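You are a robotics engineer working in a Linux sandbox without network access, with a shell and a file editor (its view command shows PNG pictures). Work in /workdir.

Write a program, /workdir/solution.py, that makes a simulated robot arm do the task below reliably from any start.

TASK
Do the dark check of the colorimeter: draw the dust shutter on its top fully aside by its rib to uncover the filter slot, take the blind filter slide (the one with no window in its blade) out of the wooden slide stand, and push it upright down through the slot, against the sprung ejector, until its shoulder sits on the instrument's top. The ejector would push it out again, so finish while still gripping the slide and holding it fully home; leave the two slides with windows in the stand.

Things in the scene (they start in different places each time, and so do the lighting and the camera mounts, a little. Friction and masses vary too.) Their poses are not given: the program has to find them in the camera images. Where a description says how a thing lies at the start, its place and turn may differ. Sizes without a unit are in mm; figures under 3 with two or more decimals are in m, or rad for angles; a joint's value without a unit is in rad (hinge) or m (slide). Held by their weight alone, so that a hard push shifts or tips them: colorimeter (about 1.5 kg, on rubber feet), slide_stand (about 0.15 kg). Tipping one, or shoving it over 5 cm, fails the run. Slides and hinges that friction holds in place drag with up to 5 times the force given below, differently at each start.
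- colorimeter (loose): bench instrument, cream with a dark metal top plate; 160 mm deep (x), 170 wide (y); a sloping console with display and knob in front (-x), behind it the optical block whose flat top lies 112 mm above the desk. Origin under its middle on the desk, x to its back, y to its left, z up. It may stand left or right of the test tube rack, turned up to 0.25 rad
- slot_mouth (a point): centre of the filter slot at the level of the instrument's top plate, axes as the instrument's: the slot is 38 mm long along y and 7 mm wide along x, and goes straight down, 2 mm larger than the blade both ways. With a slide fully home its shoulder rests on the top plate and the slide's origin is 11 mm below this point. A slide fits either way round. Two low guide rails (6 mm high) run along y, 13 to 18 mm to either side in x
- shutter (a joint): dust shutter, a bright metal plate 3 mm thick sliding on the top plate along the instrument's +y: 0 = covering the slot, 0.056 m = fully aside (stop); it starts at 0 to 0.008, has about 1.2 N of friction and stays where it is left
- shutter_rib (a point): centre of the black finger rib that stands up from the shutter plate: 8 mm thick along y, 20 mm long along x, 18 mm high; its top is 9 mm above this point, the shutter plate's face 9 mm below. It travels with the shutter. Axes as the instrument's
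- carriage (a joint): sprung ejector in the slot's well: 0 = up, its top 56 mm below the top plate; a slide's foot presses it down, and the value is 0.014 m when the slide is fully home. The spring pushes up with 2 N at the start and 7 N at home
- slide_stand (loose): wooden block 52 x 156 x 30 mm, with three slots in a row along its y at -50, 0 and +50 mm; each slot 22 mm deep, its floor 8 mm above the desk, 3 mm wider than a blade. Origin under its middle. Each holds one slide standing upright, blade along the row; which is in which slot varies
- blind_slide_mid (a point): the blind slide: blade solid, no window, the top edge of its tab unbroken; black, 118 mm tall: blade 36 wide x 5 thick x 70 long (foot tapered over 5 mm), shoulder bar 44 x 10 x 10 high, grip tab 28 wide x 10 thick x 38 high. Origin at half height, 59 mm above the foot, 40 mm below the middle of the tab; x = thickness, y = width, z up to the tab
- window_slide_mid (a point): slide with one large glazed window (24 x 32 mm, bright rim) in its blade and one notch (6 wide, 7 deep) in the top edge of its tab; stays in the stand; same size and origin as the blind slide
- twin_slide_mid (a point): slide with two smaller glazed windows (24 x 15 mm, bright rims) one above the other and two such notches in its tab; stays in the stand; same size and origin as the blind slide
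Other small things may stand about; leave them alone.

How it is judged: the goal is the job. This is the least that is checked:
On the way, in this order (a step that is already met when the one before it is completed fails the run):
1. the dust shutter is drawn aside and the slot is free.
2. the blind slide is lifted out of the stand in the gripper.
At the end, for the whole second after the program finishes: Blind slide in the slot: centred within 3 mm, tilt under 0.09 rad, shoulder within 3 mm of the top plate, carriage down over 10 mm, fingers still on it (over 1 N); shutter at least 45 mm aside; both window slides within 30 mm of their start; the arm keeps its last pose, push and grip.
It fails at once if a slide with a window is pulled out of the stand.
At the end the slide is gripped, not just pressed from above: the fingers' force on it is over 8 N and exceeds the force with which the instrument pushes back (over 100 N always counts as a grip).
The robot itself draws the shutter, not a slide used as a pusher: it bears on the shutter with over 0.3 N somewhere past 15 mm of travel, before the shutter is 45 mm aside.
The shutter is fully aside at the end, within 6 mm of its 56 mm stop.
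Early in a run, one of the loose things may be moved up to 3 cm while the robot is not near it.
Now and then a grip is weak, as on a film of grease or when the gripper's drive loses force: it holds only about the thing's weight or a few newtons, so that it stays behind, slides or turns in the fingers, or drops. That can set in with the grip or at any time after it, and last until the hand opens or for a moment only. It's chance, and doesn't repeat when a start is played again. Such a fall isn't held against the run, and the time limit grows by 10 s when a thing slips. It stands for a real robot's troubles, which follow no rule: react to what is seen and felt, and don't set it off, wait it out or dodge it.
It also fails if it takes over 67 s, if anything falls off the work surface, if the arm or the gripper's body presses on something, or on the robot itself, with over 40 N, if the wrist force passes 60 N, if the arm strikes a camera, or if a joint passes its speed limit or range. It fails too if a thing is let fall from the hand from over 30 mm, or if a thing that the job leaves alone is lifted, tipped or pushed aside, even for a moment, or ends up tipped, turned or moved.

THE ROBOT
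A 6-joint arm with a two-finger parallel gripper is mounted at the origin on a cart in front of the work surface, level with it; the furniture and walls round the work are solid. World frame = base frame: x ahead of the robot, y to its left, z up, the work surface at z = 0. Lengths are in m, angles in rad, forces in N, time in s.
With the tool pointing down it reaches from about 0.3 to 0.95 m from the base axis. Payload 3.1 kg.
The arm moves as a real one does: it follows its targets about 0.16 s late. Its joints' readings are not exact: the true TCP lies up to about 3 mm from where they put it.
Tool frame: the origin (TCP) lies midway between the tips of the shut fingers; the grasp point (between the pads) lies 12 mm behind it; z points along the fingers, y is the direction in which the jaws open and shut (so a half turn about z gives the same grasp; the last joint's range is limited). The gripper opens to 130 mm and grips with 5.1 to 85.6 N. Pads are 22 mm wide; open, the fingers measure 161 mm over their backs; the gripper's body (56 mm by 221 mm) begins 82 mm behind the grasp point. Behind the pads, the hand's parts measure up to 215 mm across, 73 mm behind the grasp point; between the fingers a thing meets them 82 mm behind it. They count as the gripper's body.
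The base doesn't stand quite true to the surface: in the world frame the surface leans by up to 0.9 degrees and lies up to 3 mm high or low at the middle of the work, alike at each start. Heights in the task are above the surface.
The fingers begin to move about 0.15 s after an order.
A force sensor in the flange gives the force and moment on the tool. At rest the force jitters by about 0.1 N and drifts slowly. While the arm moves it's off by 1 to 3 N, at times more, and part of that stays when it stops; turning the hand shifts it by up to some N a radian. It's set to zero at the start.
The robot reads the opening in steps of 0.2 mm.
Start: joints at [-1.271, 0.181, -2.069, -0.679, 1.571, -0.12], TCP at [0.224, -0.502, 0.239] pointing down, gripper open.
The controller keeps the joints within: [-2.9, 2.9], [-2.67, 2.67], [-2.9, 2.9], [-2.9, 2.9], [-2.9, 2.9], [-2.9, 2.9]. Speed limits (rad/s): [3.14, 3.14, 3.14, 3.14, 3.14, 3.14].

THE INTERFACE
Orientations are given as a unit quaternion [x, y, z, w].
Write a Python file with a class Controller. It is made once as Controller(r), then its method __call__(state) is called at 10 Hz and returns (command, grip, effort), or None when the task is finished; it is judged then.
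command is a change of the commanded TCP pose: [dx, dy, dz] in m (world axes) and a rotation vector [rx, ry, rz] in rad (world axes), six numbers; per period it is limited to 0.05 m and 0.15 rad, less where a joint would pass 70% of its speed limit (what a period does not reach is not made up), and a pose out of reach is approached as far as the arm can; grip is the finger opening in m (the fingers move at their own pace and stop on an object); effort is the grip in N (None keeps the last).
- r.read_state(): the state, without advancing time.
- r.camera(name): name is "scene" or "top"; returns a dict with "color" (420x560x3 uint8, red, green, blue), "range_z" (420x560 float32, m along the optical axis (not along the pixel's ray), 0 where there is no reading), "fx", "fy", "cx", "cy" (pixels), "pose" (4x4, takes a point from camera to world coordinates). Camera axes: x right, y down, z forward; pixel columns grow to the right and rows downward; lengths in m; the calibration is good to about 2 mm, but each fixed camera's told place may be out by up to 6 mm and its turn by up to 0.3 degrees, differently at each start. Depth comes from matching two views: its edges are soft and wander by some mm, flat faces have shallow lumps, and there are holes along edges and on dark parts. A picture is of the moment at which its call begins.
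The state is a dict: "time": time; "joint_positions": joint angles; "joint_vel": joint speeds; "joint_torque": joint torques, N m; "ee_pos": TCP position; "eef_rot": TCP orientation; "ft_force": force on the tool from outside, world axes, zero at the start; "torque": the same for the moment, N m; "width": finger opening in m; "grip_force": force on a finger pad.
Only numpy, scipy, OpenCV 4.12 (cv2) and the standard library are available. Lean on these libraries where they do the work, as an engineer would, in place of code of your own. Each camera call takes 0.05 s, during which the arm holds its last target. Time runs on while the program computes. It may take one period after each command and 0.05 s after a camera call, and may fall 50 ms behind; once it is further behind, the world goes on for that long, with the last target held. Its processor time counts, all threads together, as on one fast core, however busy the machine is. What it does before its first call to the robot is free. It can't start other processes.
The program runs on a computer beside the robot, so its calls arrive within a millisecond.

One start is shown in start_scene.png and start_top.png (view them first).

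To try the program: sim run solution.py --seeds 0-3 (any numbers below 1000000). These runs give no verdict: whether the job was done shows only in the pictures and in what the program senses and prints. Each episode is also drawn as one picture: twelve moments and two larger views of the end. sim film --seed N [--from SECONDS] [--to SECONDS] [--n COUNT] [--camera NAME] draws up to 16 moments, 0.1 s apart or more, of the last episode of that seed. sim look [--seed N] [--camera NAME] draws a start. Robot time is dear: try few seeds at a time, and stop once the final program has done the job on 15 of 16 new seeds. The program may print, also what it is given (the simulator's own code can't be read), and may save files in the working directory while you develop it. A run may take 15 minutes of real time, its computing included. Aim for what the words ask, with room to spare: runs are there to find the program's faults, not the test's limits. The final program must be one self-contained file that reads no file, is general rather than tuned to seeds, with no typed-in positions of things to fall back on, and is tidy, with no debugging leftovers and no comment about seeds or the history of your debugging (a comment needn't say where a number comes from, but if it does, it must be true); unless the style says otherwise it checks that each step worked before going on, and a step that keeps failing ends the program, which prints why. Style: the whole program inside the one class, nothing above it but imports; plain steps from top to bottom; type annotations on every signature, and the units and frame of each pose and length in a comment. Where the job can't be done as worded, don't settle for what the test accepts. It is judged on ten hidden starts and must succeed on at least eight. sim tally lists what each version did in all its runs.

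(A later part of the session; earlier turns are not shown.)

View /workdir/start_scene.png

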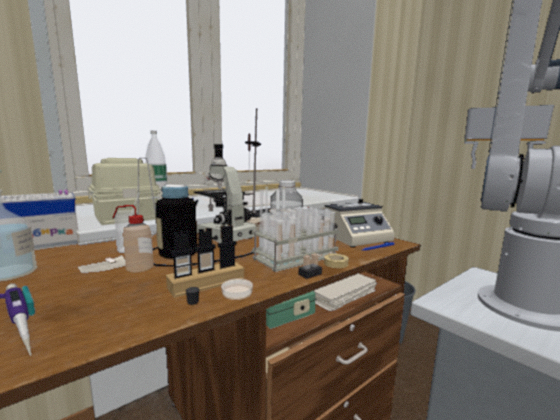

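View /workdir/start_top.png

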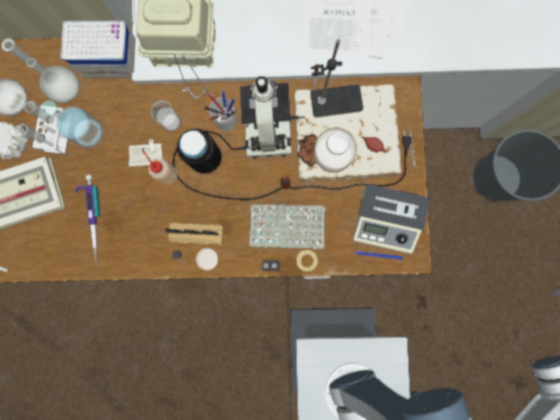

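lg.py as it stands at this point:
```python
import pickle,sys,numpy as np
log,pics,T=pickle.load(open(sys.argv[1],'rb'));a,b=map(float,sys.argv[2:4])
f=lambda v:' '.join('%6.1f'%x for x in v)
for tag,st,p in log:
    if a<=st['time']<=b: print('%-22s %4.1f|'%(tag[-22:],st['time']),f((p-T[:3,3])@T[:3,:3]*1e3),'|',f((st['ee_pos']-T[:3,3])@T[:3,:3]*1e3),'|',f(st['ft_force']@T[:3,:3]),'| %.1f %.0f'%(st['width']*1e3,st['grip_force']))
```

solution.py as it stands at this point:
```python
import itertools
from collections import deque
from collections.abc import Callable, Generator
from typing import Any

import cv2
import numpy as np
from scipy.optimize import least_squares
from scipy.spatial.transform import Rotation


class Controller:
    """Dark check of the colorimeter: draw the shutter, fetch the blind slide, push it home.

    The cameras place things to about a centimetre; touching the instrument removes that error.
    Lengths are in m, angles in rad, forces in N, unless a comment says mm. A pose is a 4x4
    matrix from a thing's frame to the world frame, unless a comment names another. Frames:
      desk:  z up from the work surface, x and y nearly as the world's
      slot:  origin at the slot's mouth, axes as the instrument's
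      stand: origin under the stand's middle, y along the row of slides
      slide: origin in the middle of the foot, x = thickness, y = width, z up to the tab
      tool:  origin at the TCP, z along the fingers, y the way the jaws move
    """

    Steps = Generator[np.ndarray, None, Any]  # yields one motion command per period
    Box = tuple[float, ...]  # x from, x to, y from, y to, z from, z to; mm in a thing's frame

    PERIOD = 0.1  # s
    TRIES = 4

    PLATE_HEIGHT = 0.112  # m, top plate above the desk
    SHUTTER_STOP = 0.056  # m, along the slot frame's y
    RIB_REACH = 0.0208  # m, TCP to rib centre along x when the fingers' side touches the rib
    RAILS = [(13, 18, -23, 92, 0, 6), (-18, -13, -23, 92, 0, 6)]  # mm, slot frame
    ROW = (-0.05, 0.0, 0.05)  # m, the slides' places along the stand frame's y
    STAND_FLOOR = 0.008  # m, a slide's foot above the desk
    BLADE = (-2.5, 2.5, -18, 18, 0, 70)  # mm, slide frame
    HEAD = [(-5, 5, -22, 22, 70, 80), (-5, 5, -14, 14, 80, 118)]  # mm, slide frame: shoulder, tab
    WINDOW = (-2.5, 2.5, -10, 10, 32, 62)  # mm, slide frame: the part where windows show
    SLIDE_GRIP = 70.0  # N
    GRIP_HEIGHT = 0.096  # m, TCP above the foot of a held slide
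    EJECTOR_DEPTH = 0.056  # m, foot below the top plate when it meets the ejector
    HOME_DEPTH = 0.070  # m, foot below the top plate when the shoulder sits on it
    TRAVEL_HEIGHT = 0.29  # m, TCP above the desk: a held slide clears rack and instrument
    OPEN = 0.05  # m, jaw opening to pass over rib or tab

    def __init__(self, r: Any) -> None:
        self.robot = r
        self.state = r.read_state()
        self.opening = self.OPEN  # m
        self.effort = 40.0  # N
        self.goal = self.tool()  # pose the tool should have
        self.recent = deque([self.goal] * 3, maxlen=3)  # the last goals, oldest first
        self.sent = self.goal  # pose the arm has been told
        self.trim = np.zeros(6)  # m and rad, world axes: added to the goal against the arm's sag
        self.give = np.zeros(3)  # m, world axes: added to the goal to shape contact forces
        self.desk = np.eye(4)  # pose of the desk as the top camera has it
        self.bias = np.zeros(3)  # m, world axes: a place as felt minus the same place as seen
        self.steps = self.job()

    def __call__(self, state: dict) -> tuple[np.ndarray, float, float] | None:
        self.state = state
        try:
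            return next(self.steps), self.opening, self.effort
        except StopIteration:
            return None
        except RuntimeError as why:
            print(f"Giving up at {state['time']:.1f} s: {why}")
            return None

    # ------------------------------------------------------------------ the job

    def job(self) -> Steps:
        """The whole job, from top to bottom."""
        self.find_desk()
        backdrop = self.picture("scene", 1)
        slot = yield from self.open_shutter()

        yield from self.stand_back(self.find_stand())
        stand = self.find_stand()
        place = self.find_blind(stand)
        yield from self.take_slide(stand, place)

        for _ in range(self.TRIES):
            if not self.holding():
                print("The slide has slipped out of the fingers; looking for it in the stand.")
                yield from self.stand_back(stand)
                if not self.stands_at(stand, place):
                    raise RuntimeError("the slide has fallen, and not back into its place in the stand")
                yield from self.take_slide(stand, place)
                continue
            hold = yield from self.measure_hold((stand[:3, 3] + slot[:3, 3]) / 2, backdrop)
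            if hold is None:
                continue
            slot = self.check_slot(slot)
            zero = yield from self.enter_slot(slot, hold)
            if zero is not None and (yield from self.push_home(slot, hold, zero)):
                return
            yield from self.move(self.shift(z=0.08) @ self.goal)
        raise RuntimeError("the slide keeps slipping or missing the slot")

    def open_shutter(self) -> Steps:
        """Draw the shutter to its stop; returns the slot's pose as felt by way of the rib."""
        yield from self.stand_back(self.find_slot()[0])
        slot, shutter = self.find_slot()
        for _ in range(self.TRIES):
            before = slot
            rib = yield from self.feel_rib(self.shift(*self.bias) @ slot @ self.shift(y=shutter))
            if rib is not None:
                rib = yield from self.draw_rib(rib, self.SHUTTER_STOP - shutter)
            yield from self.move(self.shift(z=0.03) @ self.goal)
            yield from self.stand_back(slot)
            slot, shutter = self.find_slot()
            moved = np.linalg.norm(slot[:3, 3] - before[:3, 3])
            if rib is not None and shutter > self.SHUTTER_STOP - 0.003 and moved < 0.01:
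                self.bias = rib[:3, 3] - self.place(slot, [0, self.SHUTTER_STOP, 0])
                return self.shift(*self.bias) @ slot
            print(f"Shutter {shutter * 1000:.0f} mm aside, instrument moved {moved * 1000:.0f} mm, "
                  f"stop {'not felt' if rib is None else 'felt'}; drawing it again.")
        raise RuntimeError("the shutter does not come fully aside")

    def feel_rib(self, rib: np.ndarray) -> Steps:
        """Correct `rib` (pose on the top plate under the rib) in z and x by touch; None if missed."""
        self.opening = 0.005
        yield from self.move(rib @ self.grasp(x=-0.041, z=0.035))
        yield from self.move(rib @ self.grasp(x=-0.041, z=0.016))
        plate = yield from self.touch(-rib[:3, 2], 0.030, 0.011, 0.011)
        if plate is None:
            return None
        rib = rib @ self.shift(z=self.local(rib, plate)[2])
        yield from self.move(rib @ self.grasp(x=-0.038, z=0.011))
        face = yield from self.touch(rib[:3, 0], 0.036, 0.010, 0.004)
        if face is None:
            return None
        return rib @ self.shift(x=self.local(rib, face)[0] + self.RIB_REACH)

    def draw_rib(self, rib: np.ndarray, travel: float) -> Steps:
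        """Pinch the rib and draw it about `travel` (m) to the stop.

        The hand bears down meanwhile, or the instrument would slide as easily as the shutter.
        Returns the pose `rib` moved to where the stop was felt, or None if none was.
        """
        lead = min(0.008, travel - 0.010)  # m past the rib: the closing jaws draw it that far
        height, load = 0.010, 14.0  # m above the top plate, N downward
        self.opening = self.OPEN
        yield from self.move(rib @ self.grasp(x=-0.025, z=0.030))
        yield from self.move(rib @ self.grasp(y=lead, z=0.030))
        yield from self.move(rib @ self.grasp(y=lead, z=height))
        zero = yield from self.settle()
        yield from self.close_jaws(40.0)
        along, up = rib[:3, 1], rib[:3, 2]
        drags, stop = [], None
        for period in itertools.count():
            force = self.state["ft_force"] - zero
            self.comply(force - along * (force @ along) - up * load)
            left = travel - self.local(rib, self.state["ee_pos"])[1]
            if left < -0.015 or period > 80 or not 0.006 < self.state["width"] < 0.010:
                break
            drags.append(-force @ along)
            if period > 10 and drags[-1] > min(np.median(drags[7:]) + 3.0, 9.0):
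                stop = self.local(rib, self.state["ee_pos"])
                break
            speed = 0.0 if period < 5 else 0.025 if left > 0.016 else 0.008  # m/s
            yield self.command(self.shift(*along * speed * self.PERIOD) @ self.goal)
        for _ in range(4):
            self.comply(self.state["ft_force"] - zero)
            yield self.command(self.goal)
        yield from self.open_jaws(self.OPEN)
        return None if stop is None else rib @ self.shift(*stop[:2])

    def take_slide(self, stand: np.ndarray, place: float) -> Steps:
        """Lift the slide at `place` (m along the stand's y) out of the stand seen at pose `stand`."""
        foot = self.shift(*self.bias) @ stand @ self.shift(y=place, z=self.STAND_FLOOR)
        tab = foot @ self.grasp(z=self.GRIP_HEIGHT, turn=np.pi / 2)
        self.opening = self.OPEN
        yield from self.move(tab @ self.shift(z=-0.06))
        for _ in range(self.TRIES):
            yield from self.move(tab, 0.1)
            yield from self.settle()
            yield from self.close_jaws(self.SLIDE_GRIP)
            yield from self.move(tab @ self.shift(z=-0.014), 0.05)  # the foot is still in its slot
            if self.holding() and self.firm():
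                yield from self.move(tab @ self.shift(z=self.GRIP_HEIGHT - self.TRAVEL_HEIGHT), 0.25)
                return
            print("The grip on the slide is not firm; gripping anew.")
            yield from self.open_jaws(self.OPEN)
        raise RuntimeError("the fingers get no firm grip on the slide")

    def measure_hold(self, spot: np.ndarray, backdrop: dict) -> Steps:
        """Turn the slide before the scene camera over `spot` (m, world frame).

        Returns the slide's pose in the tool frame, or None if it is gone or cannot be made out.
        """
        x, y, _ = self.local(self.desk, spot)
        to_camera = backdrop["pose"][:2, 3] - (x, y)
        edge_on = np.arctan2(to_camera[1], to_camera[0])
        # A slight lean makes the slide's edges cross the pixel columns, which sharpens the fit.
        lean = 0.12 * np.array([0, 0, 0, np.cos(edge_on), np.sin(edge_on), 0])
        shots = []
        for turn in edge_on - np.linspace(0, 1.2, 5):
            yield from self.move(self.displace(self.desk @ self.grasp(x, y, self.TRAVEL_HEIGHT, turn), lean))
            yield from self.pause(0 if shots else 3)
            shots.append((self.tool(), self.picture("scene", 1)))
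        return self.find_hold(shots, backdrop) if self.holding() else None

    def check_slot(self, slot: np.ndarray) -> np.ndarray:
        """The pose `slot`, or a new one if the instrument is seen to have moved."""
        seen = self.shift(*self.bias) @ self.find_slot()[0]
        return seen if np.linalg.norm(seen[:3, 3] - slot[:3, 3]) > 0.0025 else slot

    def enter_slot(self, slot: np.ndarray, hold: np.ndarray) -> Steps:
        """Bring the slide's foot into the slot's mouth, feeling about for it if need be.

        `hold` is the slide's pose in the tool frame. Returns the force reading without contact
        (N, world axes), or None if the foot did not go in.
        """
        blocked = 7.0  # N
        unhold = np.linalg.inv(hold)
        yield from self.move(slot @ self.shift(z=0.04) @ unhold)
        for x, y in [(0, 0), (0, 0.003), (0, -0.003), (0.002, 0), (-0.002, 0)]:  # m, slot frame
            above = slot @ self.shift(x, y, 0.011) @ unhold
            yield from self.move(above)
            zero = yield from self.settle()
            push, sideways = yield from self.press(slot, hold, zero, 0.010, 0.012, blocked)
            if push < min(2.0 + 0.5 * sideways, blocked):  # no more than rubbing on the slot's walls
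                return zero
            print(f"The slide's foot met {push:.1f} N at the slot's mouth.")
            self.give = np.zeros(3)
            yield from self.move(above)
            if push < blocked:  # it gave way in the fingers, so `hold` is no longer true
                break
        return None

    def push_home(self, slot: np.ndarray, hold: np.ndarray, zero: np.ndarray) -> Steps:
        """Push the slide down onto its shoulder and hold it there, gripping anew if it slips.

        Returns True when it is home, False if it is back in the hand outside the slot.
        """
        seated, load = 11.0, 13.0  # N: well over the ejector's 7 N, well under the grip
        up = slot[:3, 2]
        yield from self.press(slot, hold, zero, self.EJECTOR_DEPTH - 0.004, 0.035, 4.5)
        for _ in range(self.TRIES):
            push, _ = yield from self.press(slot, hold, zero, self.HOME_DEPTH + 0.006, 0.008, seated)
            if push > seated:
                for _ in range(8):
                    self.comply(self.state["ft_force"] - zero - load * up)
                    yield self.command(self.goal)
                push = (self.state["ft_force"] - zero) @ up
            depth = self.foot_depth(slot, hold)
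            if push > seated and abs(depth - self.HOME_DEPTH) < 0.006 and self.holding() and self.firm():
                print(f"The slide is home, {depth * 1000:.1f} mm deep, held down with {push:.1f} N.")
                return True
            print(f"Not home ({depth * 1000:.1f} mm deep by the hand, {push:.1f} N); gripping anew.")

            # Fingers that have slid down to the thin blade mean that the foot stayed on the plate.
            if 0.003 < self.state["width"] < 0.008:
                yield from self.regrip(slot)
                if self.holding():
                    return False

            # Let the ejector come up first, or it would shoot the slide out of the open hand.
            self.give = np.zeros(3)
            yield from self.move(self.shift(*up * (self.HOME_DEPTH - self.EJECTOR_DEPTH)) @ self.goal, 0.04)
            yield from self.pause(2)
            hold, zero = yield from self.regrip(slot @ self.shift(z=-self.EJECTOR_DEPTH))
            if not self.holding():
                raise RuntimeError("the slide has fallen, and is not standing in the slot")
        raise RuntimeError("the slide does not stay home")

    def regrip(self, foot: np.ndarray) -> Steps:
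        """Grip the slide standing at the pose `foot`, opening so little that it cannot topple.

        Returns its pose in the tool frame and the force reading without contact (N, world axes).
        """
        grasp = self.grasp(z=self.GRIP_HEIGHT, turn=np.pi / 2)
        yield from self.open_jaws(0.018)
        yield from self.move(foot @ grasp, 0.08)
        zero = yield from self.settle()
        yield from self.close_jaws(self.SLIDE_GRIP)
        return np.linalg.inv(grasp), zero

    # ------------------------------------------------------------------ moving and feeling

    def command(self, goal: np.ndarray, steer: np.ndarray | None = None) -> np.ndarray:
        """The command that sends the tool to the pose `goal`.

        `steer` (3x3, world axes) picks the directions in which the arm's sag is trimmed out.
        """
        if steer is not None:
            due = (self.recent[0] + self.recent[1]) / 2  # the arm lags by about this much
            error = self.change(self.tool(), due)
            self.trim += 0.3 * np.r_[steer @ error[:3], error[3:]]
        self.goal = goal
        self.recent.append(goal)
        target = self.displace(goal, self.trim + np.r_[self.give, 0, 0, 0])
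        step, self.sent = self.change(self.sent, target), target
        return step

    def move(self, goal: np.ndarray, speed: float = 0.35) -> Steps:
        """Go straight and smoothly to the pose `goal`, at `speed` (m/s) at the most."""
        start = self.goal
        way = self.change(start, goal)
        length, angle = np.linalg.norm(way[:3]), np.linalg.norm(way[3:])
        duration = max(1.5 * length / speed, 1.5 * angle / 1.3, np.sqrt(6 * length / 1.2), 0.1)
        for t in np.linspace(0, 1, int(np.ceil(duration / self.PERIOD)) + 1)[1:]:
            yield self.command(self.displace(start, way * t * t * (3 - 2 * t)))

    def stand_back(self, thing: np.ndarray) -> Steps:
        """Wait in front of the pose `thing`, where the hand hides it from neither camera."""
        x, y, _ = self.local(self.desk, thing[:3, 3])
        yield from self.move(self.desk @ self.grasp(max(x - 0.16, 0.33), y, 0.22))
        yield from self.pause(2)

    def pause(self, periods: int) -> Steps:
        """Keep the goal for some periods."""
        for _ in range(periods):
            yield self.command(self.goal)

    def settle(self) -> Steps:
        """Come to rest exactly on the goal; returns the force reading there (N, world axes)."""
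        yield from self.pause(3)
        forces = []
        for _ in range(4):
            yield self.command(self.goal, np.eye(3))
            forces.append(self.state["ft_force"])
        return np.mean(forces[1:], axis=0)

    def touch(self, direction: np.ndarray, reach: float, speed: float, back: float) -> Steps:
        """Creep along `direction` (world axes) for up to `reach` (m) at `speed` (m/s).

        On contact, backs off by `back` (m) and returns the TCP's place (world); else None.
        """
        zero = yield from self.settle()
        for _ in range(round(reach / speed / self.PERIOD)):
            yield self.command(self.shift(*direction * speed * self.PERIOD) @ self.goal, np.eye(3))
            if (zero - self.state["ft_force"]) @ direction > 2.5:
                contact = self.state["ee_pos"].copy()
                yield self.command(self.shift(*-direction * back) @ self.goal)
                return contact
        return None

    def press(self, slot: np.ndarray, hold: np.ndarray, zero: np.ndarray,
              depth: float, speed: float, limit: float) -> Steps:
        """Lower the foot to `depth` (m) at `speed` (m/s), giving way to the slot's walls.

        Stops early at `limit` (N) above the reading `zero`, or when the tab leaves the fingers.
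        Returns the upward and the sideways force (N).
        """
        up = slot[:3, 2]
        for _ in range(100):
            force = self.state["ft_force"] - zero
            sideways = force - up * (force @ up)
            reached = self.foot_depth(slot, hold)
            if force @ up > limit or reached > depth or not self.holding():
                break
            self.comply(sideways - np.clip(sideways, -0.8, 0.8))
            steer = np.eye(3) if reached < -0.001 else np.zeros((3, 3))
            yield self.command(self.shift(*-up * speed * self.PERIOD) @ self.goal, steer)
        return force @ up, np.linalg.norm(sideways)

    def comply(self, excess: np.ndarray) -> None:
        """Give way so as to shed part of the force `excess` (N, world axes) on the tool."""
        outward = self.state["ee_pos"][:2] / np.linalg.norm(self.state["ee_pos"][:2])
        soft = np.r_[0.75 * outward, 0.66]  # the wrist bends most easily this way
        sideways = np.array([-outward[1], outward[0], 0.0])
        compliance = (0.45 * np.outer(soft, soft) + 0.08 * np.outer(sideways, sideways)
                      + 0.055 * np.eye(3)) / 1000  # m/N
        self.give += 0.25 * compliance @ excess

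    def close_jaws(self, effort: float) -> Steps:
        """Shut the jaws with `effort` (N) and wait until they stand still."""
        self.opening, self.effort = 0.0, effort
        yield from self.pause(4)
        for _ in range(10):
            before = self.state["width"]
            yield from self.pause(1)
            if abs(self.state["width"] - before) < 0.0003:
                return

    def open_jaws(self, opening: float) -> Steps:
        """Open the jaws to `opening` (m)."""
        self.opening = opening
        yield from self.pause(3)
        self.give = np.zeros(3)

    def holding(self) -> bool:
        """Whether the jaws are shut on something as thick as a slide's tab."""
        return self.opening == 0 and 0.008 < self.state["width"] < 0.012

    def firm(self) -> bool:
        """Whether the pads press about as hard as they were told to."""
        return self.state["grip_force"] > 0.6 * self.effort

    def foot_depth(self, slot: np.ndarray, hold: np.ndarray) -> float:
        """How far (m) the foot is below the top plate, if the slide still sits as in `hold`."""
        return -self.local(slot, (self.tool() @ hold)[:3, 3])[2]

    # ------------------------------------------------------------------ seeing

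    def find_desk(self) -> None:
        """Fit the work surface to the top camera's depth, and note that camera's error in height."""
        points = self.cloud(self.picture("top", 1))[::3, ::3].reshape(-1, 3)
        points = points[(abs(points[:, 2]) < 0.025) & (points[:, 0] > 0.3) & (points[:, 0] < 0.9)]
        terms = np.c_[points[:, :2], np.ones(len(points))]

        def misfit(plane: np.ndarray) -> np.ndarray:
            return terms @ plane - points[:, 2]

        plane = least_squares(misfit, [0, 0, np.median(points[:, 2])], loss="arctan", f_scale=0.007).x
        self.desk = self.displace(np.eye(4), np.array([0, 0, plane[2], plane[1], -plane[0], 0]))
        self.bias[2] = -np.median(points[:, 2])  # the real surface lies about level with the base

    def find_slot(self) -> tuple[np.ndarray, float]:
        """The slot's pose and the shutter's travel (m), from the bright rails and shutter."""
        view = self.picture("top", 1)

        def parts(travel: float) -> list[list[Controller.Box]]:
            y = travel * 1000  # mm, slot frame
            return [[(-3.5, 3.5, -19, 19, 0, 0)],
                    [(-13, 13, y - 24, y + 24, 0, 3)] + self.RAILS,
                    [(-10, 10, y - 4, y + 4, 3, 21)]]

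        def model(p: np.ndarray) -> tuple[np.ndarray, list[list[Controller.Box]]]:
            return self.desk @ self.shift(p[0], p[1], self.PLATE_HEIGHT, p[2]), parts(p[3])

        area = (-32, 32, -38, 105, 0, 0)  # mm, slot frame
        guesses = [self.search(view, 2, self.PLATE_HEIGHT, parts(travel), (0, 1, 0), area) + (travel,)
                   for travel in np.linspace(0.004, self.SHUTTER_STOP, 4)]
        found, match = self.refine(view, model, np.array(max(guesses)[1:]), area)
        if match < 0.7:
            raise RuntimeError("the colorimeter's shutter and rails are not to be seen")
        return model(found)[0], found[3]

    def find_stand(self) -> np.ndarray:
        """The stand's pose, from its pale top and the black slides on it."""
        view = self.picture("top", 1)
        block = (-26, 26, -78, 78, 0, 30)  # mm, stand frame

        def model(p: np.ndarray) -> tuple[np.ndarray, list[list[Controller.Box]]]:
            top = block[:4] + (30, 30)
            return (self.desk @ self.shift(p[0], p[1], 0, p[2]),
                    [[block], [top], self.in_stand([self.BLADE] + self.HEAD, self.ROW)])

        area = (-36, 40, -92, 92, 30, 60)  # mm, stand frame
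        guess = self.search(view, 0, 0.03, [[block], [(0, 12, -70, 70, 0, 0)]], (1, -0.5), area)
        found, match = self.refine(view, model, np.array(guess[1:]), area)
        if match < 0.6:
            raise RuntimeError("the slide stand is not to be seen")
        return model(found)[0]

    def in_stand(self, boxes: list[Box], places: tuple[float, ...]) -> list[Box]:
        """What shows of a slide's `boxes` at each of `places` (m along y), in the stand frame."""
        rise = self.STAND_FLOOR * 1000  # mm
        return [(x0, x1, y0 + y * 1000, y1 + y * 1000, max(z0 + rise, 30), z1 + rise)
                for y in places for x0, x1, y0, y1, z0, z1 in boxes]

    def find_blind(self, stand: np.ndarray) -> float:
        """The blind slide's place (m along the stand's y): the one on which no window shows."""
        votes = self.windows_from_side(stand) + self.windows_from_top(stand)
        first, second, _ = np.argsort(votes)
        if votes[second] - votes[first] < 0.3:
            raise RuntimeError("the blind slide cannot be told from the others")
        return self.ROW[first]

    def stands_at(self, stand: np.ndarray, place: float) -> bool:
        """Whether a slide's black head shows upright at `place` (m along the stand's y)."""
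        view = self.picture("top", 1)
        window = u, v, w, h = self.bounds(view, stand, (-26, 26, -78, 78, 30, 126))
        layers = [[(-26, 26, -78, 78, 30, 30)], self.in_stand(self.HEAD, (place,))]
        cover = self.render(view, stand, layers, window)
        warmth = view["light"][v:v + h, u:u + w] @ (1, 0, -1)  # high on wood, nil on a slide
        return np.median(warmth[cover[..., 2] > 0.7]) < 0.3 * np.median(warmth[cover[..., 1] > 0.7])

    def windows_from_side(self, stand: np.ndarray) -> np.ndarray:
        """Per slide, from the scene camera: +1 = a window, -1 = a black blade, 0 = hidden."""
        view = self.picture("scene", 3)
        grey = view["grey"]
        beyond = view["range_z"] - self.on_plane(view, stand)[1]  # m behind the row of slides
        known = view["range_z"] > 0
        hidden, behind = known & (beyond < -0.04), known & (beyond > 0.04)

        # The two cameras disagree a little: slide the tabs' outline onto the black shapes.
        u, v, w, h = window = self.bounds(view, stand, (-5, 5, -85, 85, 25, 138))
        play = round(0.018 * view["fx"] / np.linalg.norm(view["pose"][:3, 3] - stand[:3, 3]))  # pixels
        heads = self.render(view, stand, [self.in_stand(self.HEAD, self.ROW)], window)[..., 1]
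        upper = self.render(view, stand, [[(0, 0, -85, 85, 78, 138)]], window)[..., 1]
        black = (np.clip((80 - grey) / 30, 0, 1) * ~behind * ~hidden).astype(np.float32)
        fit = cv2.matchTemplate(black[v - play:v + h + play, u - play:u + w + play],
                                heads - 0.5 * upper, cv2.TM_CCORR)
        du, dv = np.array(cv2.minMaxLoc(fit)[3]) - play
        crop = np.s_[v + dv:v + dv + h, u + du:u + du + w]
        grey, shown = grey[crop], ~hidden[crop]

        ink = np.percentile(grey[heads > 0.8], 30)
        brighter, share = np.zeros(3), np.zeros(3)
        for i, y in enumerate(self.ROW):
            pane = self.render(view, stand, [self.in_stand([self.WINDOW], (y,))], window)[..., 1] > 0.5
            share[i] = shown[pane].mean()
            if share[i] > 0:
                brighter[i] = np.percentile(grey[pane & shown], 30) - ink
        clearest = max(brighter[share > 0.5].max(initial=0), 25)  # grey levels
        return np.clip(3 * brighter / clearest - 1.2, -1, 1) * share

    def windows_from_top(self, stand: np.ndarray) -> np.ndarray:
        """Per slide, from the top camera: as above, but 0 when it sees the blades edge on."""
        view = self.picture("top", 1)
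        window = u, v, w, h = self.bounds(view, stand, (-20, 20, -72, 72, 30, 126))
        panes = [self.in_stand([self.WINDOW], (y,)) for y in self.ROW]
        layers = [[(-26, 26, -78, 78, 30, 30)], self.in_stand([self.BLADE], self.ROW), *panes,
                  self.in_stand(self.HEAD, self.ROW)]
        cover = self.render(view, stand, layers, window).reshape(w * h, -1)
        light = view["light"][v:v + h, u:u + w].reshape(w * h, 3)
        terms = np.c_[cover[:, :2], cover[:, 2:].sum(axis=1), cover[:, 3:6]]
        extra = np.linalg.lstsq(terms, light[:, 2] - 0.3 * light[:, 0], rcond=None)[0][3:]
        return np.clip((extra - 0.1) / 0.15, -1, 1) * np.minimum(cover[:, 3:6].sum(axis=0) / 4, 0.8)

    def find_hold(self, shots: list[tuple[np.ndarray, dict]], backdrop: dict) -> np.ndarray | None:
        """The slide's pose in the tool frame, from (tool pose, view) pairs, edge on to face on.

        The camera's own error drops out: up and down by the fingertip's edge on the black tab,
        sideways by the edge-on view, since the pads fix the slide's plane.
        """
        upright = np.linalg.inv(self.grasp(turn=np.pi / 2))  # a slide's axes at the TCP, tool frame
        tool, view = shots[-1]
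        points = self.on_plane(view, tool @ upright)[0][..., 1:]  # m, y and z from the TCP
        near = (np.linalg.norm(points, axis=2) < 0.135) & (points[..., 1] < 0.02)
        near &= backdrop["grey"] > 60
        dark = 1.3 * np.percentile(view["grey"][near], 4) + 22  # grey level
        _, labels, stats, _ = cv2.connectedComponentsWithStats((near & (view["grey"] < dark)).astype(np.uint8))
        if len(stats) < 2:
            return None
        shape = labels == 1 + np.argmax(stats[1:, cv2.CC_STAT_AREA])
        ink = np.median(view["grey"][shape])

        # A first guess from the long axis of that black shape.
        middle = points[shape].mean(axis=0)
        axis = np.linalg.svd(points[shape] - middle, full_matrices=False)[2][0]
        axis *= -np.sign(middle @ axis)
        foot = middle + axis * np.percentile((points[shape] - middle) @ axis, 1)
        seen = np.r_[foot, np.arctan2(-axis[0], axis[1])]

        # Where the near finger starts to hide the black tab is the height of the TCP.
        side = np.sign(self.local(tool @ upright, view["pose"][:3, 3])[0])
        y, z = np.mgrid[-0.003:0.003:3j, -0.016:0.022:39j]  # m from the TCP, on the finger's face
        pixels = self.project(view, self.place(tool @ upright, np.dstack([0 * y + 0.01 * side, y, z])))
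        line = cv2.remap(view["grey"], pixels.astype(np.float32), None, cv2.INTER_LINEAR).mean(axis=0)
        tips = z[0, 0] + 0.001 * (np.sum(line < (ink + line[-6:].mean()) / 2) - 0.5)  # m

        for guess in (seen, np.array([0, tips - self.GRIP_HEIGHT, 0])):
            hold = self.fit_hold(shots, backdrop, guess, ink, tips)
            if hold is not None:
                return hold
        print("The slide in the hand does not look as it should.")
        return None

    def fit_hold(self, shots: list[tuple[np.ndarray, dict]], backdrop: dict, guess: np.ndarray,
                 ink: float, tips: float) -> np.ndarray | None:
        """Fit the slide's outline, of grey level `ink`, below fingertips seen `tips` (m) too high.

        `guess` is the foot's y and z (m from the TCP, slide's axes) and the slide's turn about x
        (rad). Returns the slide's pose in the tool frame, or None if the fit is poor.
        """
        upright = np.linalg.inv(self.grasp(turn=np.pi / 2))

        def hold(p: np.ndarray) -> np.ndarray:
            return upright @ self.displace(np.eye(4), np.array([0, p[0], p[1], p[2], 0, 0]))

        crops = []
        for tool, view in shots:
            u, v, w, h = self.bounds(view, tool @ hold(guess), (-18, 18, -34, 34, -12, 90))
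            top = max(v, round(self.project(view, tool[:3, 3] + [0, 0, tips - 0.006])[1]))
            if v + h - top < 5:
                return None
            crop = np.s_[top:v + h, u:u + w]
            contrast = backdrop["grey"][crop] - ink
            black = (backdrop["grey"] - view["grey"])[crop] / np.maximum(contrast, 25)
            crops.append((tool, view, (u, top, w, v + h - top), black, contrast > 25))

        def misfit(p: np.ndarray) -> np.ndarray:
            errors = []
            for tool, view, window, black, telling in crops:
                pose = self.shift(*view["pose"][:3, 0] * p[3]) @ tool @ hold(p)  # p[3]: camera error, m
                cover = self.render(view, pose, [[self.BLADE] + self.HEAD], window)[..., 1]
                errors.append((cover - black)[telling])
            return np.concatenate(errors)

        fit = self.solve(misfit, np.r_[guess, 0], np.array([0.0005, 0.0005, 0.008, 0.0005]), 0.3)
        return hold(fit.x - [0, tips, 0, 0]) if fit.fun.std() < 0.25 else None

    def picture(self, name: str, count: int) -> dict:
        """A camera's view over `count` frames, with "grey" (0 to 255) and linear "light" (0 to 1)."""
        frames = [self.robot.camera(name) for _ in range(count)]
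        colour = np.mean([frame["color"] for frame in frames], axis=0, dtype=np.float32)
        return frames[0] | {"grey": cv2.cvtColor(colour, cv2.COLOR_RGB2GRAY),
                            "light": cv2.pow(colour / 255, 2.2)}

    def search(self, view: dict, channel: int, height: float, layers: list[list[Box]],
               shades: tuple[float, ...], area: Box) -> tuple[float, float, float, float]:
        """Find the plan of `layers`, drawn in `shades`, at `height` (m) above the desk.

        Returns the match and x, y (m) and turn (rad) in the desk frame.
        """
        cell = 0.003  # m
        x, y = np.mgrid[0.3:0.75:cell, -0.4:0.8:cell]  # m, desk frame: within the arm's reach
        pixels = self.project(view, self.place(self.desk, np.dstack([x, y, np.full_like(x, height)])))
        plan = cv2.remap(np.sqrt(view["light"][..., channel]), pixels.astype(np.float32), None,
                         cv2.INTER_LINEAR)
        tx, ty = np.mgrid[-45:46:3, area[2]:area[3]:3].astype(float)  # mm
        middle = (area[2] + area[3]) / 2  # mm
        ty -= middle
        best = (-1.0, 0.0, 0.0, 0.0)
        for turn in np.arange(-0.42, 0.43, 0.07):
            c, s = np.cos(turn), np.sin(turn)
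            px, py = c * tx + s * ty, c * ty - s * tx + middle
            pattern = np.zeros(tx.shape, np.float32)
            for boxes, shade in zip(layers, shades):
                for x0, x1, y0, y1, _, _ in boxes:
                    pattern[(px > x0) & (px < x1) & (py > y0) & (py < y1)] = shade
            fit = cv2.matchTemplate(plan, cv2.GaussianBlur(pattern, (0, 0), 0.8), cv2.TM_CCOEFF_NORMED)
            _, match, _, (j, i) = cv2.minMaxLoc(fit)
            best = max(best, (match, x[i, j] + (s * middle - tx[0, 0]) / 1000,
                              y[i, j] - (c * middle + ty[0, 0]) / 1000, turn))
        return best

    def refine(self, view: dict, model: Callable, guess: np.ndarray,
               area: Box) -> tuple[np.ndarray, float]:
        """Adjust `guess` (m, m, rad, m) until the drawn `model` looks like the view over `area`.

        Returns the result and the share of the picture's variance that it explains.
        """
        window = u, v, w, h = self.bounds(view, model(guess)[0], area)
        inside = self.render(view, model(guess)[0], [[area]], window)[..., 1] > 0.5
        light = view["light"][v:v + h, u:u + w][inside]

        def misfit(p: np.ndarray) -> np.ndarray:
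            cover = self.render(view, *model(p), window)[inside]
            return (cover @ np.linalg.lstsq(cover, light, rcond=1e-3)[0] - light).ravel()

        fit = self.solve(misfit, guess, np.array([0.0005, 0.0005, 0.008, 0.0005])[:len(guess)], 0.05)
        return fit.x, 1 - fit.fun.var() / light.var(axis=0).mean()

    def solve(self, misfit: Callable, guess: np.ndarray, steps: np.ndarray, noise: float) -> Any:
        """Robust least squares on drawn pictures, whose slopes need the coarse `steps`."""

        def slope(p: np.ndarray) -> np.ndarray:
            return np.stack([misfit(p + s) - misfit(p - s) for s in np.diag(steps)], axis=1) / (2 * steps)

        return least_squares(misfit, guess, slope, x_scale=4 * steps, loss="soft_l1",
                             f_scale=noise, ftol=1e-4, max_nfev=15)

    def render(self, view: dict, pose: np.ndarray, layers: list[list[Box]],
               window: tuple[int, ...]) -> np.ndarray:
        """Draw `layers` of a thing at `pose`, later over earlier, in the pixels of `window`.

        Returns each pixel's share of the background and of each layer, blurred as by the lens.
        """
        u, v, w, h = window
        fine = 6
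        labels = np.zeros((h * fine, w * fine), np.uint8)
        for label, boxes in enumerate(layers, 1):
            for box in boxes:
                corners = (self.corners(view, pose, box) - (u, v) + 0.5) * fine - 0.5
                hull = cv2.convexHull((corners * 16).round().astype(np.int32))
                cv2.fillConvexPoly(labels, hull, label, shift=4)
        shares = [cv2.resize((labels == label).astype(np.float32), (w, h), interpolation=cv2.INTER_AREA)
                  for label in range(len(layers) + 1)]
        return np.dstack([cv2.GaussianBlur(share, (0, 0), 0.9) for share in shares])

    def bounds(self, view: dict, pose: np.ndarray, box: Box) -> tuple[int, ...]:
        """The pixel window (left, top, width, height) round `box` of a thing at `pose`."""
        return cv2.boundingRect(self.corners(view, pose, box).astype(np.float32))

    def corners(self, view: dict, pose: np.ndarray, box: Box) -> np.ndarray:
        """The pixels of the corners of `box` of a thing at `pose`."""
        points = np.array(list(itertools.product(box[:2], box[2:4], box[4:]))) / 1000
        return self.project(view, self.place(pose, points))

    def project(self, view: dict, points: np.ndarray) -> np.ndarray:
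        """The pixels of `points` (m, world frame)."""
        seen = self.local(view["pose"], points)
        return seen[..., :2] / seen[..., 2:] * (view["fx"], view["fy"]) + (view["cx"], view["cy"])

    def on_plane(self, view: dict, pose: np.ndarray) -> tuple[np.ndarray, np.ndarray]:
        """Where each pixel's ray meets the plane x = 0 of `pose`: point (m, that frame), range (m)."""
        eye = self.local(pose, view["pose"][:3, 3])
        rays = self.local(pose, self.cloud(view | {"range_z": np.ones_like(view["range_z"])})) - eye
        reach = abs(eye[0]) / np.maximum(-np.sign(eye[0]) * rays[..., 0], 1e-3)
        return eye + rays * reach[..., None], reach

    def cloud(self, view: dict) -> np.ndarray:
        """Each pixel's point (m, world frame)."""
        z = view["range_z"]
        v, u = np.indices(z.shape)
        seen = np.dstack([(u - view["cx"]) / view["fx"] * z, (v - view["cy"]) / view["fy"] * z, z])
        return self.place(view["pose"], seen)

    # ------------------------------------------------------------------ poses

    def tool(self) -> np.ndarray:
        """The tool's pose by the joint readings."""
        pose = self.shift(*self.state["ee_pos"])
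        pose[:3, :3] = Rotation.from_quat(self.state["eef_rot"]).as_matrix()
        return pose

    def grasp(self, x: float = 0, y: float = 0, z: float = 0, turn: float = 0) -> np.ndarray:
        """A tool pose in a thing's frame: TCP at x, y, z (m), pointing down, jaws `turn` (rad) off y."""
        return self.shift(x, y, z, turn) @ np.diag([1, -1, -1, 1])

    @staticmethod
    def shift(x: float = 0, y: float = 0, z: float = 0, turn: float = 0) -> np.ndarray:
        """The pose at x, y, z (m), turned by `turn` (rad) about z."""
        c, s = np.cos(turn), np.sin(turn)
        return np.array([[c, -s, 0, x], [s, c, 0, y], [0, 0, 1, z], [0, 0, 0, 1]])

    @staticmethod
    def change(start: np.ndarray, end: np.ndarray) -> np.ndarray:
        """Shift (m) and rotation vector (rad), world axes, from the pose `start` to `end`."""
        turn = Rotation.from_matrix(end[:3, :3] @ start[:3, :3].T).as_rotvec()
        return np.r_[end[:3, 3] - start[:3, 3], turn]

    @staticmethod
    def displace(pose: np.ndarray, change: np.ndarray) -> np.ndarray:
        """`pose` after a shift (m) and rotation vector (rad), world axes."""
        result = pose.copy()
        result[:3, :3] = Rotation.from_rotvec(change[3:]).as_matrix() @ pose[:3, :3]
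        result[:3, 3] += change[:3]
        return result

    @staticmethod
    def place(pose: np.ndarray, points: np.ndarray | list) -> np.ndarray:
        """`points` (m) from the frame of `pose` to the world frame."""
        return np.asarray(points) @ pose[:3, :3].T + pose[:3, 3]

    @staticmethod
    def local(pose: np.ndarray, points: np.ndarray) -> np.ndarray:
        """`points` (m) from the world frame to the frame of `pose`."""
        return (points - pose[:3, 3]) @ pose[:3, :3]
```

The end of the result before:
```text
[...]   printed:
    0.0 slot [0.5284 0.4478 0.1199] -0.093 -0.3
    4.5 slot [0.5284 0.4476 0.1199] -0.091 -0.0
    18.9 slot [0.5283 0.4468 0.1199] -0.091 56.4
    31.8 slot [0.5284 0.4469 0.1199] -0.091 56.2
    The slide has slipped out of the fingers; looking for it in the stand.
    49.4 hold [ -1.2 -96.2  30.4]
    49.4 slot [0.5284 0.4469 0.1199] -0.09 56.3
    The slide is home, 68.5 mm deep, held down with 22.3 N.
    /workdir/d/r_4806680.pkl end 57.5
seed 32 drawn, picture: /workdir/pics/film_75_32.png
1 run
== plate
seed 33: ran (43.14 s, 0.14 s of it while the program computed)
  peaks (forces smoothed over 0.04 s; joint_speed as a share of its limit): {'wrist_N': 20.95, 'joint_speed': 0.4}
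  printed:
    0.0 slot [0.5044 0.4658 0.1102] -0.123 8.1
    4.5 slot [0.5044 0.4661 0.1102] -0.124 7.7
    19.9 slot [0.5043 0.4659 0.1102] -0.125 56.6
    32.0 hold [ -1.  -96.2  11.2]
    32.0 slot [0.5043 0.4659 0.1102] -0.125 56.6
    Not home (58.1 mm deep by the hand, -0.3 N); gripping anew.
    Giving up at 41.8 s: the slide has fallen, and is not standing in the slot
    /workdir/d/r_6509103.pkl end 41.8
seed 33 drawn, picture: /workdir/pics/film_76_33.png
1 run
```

```bash
cd /workdir; python3 lg.py d/r_6509103.pkl 34.5 42 | awk 'NR%3==0' | cut -c1-120; sim film --seed 33 --from 35 --to 42 --n 8
```

```text
enter_slot/touch       34.7|   -0.0   -3.9  104.2 |   -0.0   -4.0  106.4 |    1.6   -2.4    0.3 | 9.7 70
enter_slot/touch       35.0|   -0.0   -3.9  101.2 |   -0.1   -4.2  103.5 |    1.2   -2.7   -0.6 | 9.7 70
enter_slot/touch       35.3|   -0.0   -3.9   98.2 |    0.2   -4.0  100.8 |    1.7   -2.6   -0.0 | 9.7 70
enter_slot/touch       35.6|   -0.0   -3.9   95.2 |    0.2   -4.0   97.7 |    1.7   -2.7   -0.2 | 9.7 70
r_slot/open_jaws/pause 35.9|   -0.0   -3.9   95.2 |    0.7   -3.5   96.4 |   -0.5   -4.6    7.4 | 9.7 70
enter_slot/move        36.2|   -0.0   -3.9   94.7 |    0.3   -3.9   95.1 |    1.8   -3.1    0.1 | 11.1 0
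enter_slot/move        36.5|   -0.0   -3.9   88.0 |   -0.6   -4.1   93.2 |    1.7   -3.3   -0.0 | 11.3 0
enter_slot/move        36.8|   -0.0   -3.9   76.0 |   -0.5   -3.7   85.8 |    2.5   -2.9   -0.3 | 11.3 0
enter_slot/move        37.1|   -0.0   -3.9   61.9 |   -0.4   -3.7   73.4 |    2.0   -2.8    0.6 | 11.3 0
enter_slot/move        37.4|   -0.0   -3.9   48.9 |   -0.4   -3.7   59.5 |    1.8   -2.9    0.4 | 11.3 0
enter_slot/move        37.7|   -0.0   -3.9   40.1 |   -0.4   -3.7   47.1 |    1.7   -2.7    0.4 | 11.3 0
nter_slot/settle/pause 38.0|   -0.0   -3.9   38.2 |   -0.4   -3.7   39.5 |    1.8   -2.7    0.6 | 11.3 0
enter_slot/settle      38.3|   -0.0   -3.9   38.2 |   -0.4   -3.6   38.2 |    1.4   -2.9    0.3 | 11.3 0
enter_slot/settle      38.6|   -0.0   -3.9   38.2 |   -0.4   -3.7   38.1 |    1.5   -2.7    0.1 | 11.3 0
_slot/close_jaws/pause 38.9|   -0.0   -3.9   38.2 |   -0.4   -3.7   38.1 |    1.5   -2.8    0.4 | 5.4 0
push_home/move         39.2|   -0.0   -3.9   39.2 |   -0.4   -3.7   38.1 |    1.6   -3.0   -0.0 | 0.6 0
push_home/move         39.5|   -0.0   -3.9   48.5 |   -1.0   -4.4   38.0 |    1.9   -2.3   -0.6 | 0.6 0
push_home/pause        39.8|   -0.0   -3.9   52.2 |   -0.2   -4.2   48.8 |    1.9   -2.8   -0.7 | 0.6 0
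regrip/open_jaws/pause 40.1|   -0.0   -3.9   52.2 |   -0.1   -4.1   51.8 |    1.5   -2.7   -0.3 | 0.6 0
push_home/regrip/move  40.4|   -0.0   -1.0   43.2 |   -0.0   -4.0   52.0 |    1.8   -2.7   -0.4 | 17.8 0
me/regrip/settle/pause 40.7|   -0.0    0.0   40.0 |    1.2   -0.9   43.7 |    1.6   -2.2   -1.2 | 18.0 0
ush_home/regrip/settle 41.0|   -0.0    0.0   40.0 |    0.6   -0.3   40.4 |    1.9   -2.8   -0.1 | 18.0 0
egrip/close_jaws/pause 41.3|   -0.0    0.0   40.0 |   -0.4    0.2   39.7 |    1.7   -2.8   -0.3 | 18.0 0
egrip/close_jaws/pause 41.6|   -0.0    0.0   40.0 |   -0.5    0.2   39.7 |    2.0   -2.8   -0.0 | 1.4 0
picture: /workdir/pics/part_0_33.png
```

View /workdir/pics/part_0_33.png

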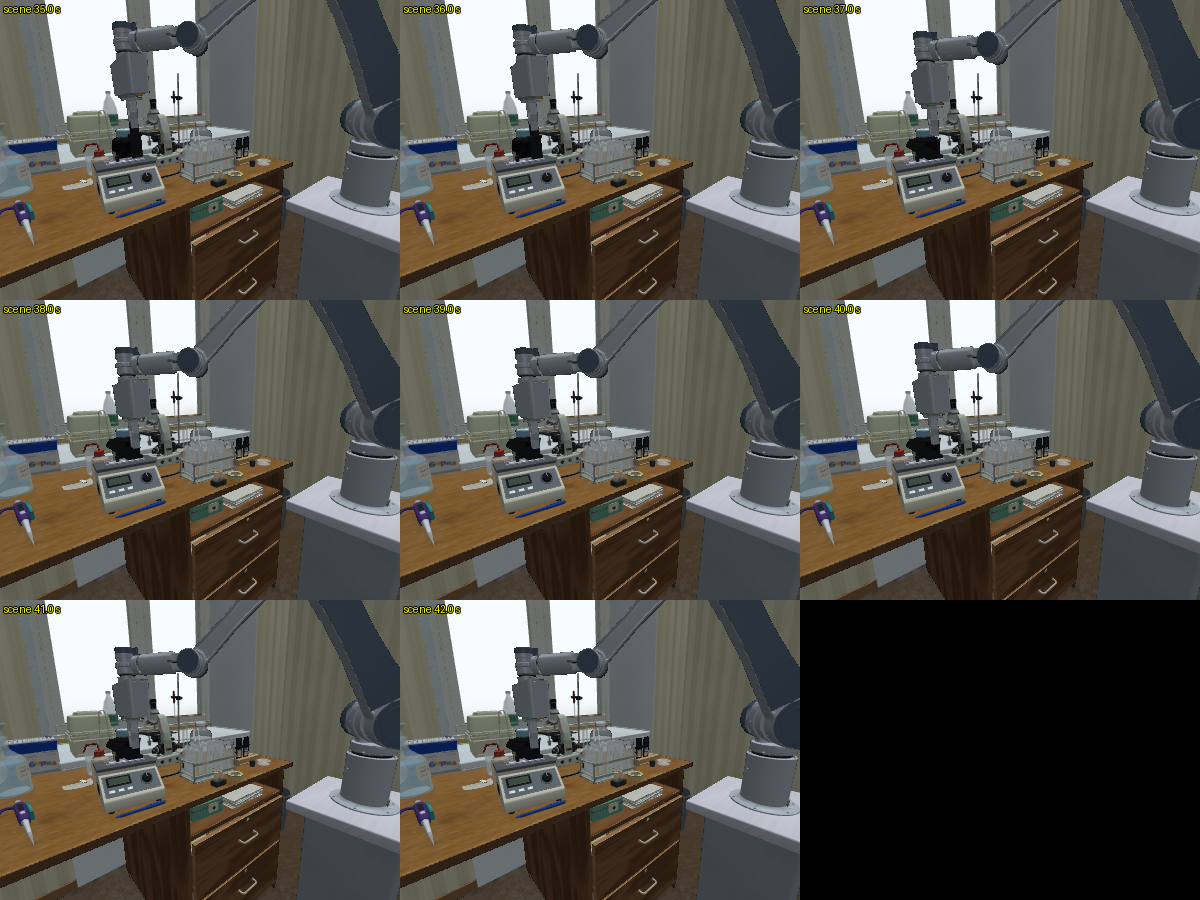

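```bash
cd /workdir; python3 - <<'E'
s=open('solution.py').read()
def rep(a,b):
    global s
    assert s.count(a)==1,(s.count(a),a)
    s=s.replace(a,b)
def between(a,b,new):
    global s
    i=s.index(a);j=s.index(b,i);s=s[:i]+new+s[j:]
rep('''            if zero is not None and (yield from self.push_home(slot, hold, zero)):
                return
''','''            if zero is not None:
                yield from self.push_home(slot, hold, zero)
                return
''')
rep('''gripping anew if it slips.

        Returns True when it is home, False if it is back in the hand outside the slot.
        """''','''gripping anew if it slips."""''')
rep("                return True\n","                return\n")
between("            # Fingers that have slid","            # Let the ejector","")
between("            hold, zero = yield from self.regrip","            if not self.holding():\n                raise",'''            yield from self.open_jaws()
            grasp = self.grasp(z=self.GRIP_HEIGHT, turn=np.pi / 2)
            hold = np.linalg.inv(grasp)
            yield from self.move(slot @ self.shift(z=-self.EJECTOR_DEPTH) @ grasp, 0.08)
            zero = yield from self.settle()
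            yield from self.close_jaws(self.SLIDE_GRIP)
''')
between("    def regrip","    # ------------------------------------------------------------------ moving","")
s=s.replace("open_jaws(self.OPEN)","open_jaws()")
rep('''    def open_jaws(self, opening: float) -> Steps:
        """Open the jaws to `opening` (m)."""
        self.opening = opening
''','''    def open_jaws(self) -> Steps:
        """Let go, and drop what the arm gave way by while in contact."""
        self.opening = self.OPEN
''')
rep('''        yield from self.press(slot, hold, zero, self.EJECTOR_DEPTH - 0.004, 0.035, 4.5)
''','''        # Quickly through the free part of the well, then slowly against the ejector.
        yield from self.press(slot, hold, zero, self.EJECTOR_DEPTH - 0.004, 0.035, 4.5)
''')
rep('''        _, labels, stats, _ = cv2.connectedComponentsWithStats((near & (view["grey"] < dark)).astype(np.uint8))
''','''        black = (near & (view["grey"] < dark)).astype(np.uint8)
        _, labels, stats, _ = cv2.connectedComponentsWithStats(black)
''')
rep("where the hand hides it from neither camera.","where the hand does not hide it from the cameras.")
rep('''        terms = np.c_[cover[:, :2], cover[:, 2:].sum(axis=1), cover[:, 3:6]]
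''','''        # How much bluer and brighter each pane is than the slides' black; the wood counts little.
        terms = np.c_[cover[:, :2], cover[:, 2:].sum(axis=1), cover[:, 3:6]]
''')
open('solution.py','w').write(s)
E
grep -n "dbg\|lambda\|seed" solution.py; sed -n 262,440p solution.py; sim run solution.py --seeds 200-207 > r2.log; grep -v "drawn\|printed" r2.log | sed 's/peaks (.*limit)://'
```

```text
            zero = yield from self.settle()
            yield from self.close_jaws(self.SLIDE_GRIP)
            if not self.holding():
                raise RuntimeError("the slide has fallen, and is not standing in the slot")
        raise RuntimeError("the slide does not stay home")

    # ------------------------------------------------------------------ moving and feeling

    def command(self, goal: np.ndarray, steer: np.ndarray | None = None) -> np.ndarray:
        """The command that sends the tool to the pose `goal`.

        `steer` (3x3, world axes) picks the directions in which the arm's sag is trimmed out.
        """
        if steer is not None:
            due = (self.recent[0] + self.recent[1]) / 2  # the arm lags by about this much
            error = self.change(self.tool(), due)
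            self.trim += 0.3 * np.r_[steer @ error[:3], error[3:]]
        self.goal = goal
        self.recent.append(goal)
        target = self.displace(goal, self.trim + np.r_[self.give, 0, 0, 0])
        step, self.sent = self.change(self.sent, target), target
        return step

    def move(self, goal: np.ndarray, speed: float = 0.35) -> Steps:
        """Go straight and smoothly to the pose `goal`, at `speed` (m/s) at the most."""
        start = self.goal
        way = self.change(start, goal)
        length, angle = np.linalg.norm(way[:3]), np.linalg.norm(way[3:])
        duration = max(1.5 * length / speed, 1.5 * angle / 1.3, np.sqrt(6 * length / 1.2), 0.1)
        for t in np.linspace(0, 1, int(np.ceil(duration / self.PERIOD)) + 1)[1:]:
            yield self.command(self.displace(start, way * t * t * (3 - 2 * t)))

    def stand_back(self, thing: np.ndarray) -> Steps:
        """Wait in front of the pose `thing`, where the hand does not hide it from the cameras."""
        x, y, _ = self.local(self.desk, thing[:3, 3])
        yield from self.move(self.desk @ self.grasp(max(x - 0.16, 0.33), y, 0.22))
        yield from self.pause(2)

    def pause(self, periods: int) -> Steps:
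        """Keep the goal for some periods."""
        for _ in range(periods):
            yield self.command(self.goal)

    def settle(self) -> Steps:
        """Come to rest exactly on the goal; returns the force reading there (N, world axes)."""
        yield from self.pause(3)
        forces = []
        for _ in range(4):
            yield self.command(self.goal, np.eye(3))
            forces.append(self.state["ft_force"])
        return np.mean(forces[1:], axis=0)

    def touch(self, direction: np.ndarray, reach: float, speed: float, back: float) -> Steps:
        """Creep along `direction` (world axes) for up to `reach` (m) at `speed` (m/s).

        On contact, backs off by `back` (m) and returns the TCP's place (world); else None.
        """
        zero = yield from self.settle()
        for _ in range(round(reach / speed / self.PERIOD)):
            yield self.command(self.shift(*direction * speed * self.PERIOD) @ self.goal, np.eye(3))
            if (zero - self.state["ft_force"]) @ direction > 2.5:
                contact = self.state["ee_pos"].copy()
                yield self.command(self.shift(*-direction * back) @ self.goal)
                return contact
        return None

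    def press(self, slot: np.ndarray, hold: np.ndarray, zero: np.ndarray,
              depth: float, speed: float, limit: float) -> Steps:
        """Lower the foot to `depth` (m) at `speed` (m/s), giving way to the slot's walls.

        Stops early at `limit` (N) above the reading `zero`, or when the tab leaves the fingers.
        Returns the upward and the sideways force (N).
        """
        up = slot[:3, 2]
        for _ in range(100):
            force = self.state["ft_force"] - zero
            sideways = force - up * (force @ up)
            reached = self.foot_depth(slot, hold)
            if force @ up > limit or reached > depth or not self.holding():
                break
            self.comply(sideways - np.clip(sideways, -0.8, 0.8))
            steer = np.eye(3) if reached < -0.001 else np.zeros((3, 3))
            yield self.command(self.shift(*-up * speed * self.PERIOD) @ self.goal, steer)
        return force @ up, np.linalg.norm(sideways)

    def comply(self, excess: np.ndarray) -> None:
        """Give way so as to shed part of the force `excess` (N, world axes) on the tool."""
        outward = self.state["ee_pos"][:2] / np.linalg.norm(self.state["ee_pos"][:2])
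        soft = np.r_[0.75 * outward, 0.66]  # the wrist bends most easily this way
        sideways = np.array([-outward[1], outward[0], 0.0])
        compliance = (0.45 * np.outer(soft, soft) + 0.08 * np.outer(sideways, sideways)
                      + 0.055 * np.eye(3)) / 1000  # m/N
        self.give += 0.25 * compliance @ excess

    def close_jaws(self, effort: float) -> Steps:
        """Shut the jaws with `effort` (N) and wait until they stand still."""
        self.opening, self.effort = 0.0, effort
        yield from self.pause(4)
        for _ in range(10):
            before = self.state["width"]
            yield from self.pause(1)
            if abs(self.state["width"] - before) < 0.0003:
                return

    def open_jaws(self) -> Steps:
        """Let go, and drop what the arm gave way by while in contact."""
        self.opening = self.OPEN
        yield from self.pause(3)
        self.give = np.zeros(3)

    def holding(self) -> bool:
        """Whether the jaws are shut on something as thick as a slide's tab."""
        return self.opening == 0 and 0.008 < self.state["width"] < 0.012

    def firm(self) -> bool:
        """Whether the pads press about as hard as they were told to."""
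        return self.state["grip_force"] > 0.6 * self.effort

    def foot_depth(self, slot: np.ndarray, hold: np.ndarray) -> float:
        """How far (m) the foot is below the top plate, if the slide still sits as in `hold`."""
        return -self.local(slot, (self.tool() @ hold)[:3, 3])[2]

    # ------------------------------------------------------------------ seeing

    def find_desk(self) -> None:
        """Fit the work surface to the top camera's depth, and note that camera's error in height."""
        points = self.cloud(self.picture("top", 1))[::3, ::3].reshape(-1, 3)
        points = points[(abs(points[:, 2]) < 0.025) & (points[:, 0] > 0.3) & (points[:, 0] < 0.9)]
        terms = np.c_[points[:, :2], np.ones(len(points))]

        def misfit(plane: np.ndarray) -> np.ndarray:
            return terms @ plane - points[:, 2]

        plane = least_squares(misfit, [0, 0, np.median(points[:, 2])], loss="arctan", f_scale=0.007).x
        self.desk = self.displace(np.eye(4), np.array([0, 0, plane[2], plane[1], -plane[0], 0]))
        self.bias[2] = -np.median(points[:, 2])  # the real surface lies about level with the base

    def find_slot(self) -> tuple[np.ndarray, float]:
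        """The slot's pose and the shutter's travel (m), from the bright rails and shutter."""
        view = self.picture("top", 1)

        def parts(travel: float) -> list[list[Controller.Box]]:
            y = travel * 1000  # mm, slot frame
            return [[(-3.5, 3.5, -19, 19, 0, 0)],
                    [(-13, 13, y - 24, y + 24, 0, 3)] + self.RAILS,
                    [(-10, 10, y - 4, y + 4, 3, 21)]]

        def model(p: np.ndarray) -> tuple[np.ndarray, list[list[Controller.Box]]]:
            return self.desk @ self.shift(p[0], p[1], self.PLATE_HEIGHT, p[2]), parts(p[3])

        area = (-32, 32, -38, 105, 0, 0)  # mm, slot frame
        guesses = [self.search(view, 2, self.PLATE_HEIGHT, parts(travel), (0, 1, 0), area) + (travel,)
                   for travel in np.linspace(0.004, self.SHUTTER_STOP, 4)]
        found, match = self.refine(view, model, np.array(max(guesses)[1:]), area)
        if match < 0.7:
            raise RuntimeError("the colorimeter's shutter and rails are not to be seen")
        return model(found)[0], found[3]

    def find_stand(self) -> np.ndarray:
        """The stand's pose, from its pale top and the black slides on it."""
        view = self.picture("top", 1)
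        block = (-26, 26, -78, 78, 0, 30)  # mm, stand frame

        def model(p: np.ndarray) -> tuple[np.ndarray, list[list[Controller.Box]]]:
            top = block[:4] + (30, 30)
            return (self.desk @ self.shift(p[0], p[1], 0, p[2]),
                    [[block], [top], self.in_stand([self.BLADE] + self.HEAD, self.ROW)])

        area = (-36, 40, -92, 92, 30, 60)  # mm, stand frame
        guess = self.search(view, 0, 0.03, [[block], [(0, 12, -70, 70, 0, 0)]], (1, -0.5), area)
        found, match = self.refine(view, model, np.array(guess[1:]), area)
        if match < 0.6:
            raise RuntimeError("the slide stand is not to be seen")
        return model(found)[0]

    def in_stand(self, boxes: list[Box], places: tuple[float, ...]) -> list[Box]:
        """What shows of a slide's `boxes` at each of `places` (m along y), in the stand frame."""
        rise = self.STAND_FLOOR * 1000  # mm
        return [(x0, x1, y0 + y * 1000, y1 + y * 1000, max(z0 + rise, 30), z1 + rise)
seed 200: ran (39.08 s, 0.13 s of it while the program computed)
   {'wrist_N': 24.6, 'joint_speed': 0.46}
    The slide is home, 66.3 mm deep, held down with 21.5 N.
seed 201: ran (38.88 s, 0.12 s of it while the program computed)
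   {'wrist_N': 24.66, 'joint_speed': 0.44}
    The slide is home, 67.1 mm deep, held down with 21.5 N.
seed 202: ran (38.41 s, 0.06 s of it while the program computed)
   {'wrist_N': 24.91, 'joint_speed': 0.47}
    The slide is home, 69.8 mm deep, held down with 23.2 N.
seed 203: ran (37.32 s, 0.17 s of it while the program computed)
   {'wrist_N': 25.1, 'joint_speed': 0.51}
    The slide is home, 67.5 mm deep, held down with 20.5 N.
seed 204: ran (39.23 s, 0.18 s of it while the program computed)
   {'wrist_N': 26.27, 'joint_speed': 0.44}
    The slide is home, 66.6 mm deep, held down with 16.6 N.
seed 205: ran (39.2 s, 0.05 s of it while the program computed)
   {'wrist_N': 24.99, 'joint_speed': 0.5}
    The slide is home, 68.1 mm deep, held down with 22.9 N.
seed 206: ran (39.7 s, 0.15 s of it while the program computed)
   {'wrist_N': 24.01, 'joint_speed': 0.42}
    The slide is home, 69.7 mm deep, held down with 22.5 N.
seed 207: ran (39.9 s, 0.05 s of it while the program computed)
   {'wrist_N': 23.87, 'joint_speed': 0.54}
    The slide is home, 67.6 mm deep, held down with 21.1 N.
8 run
```

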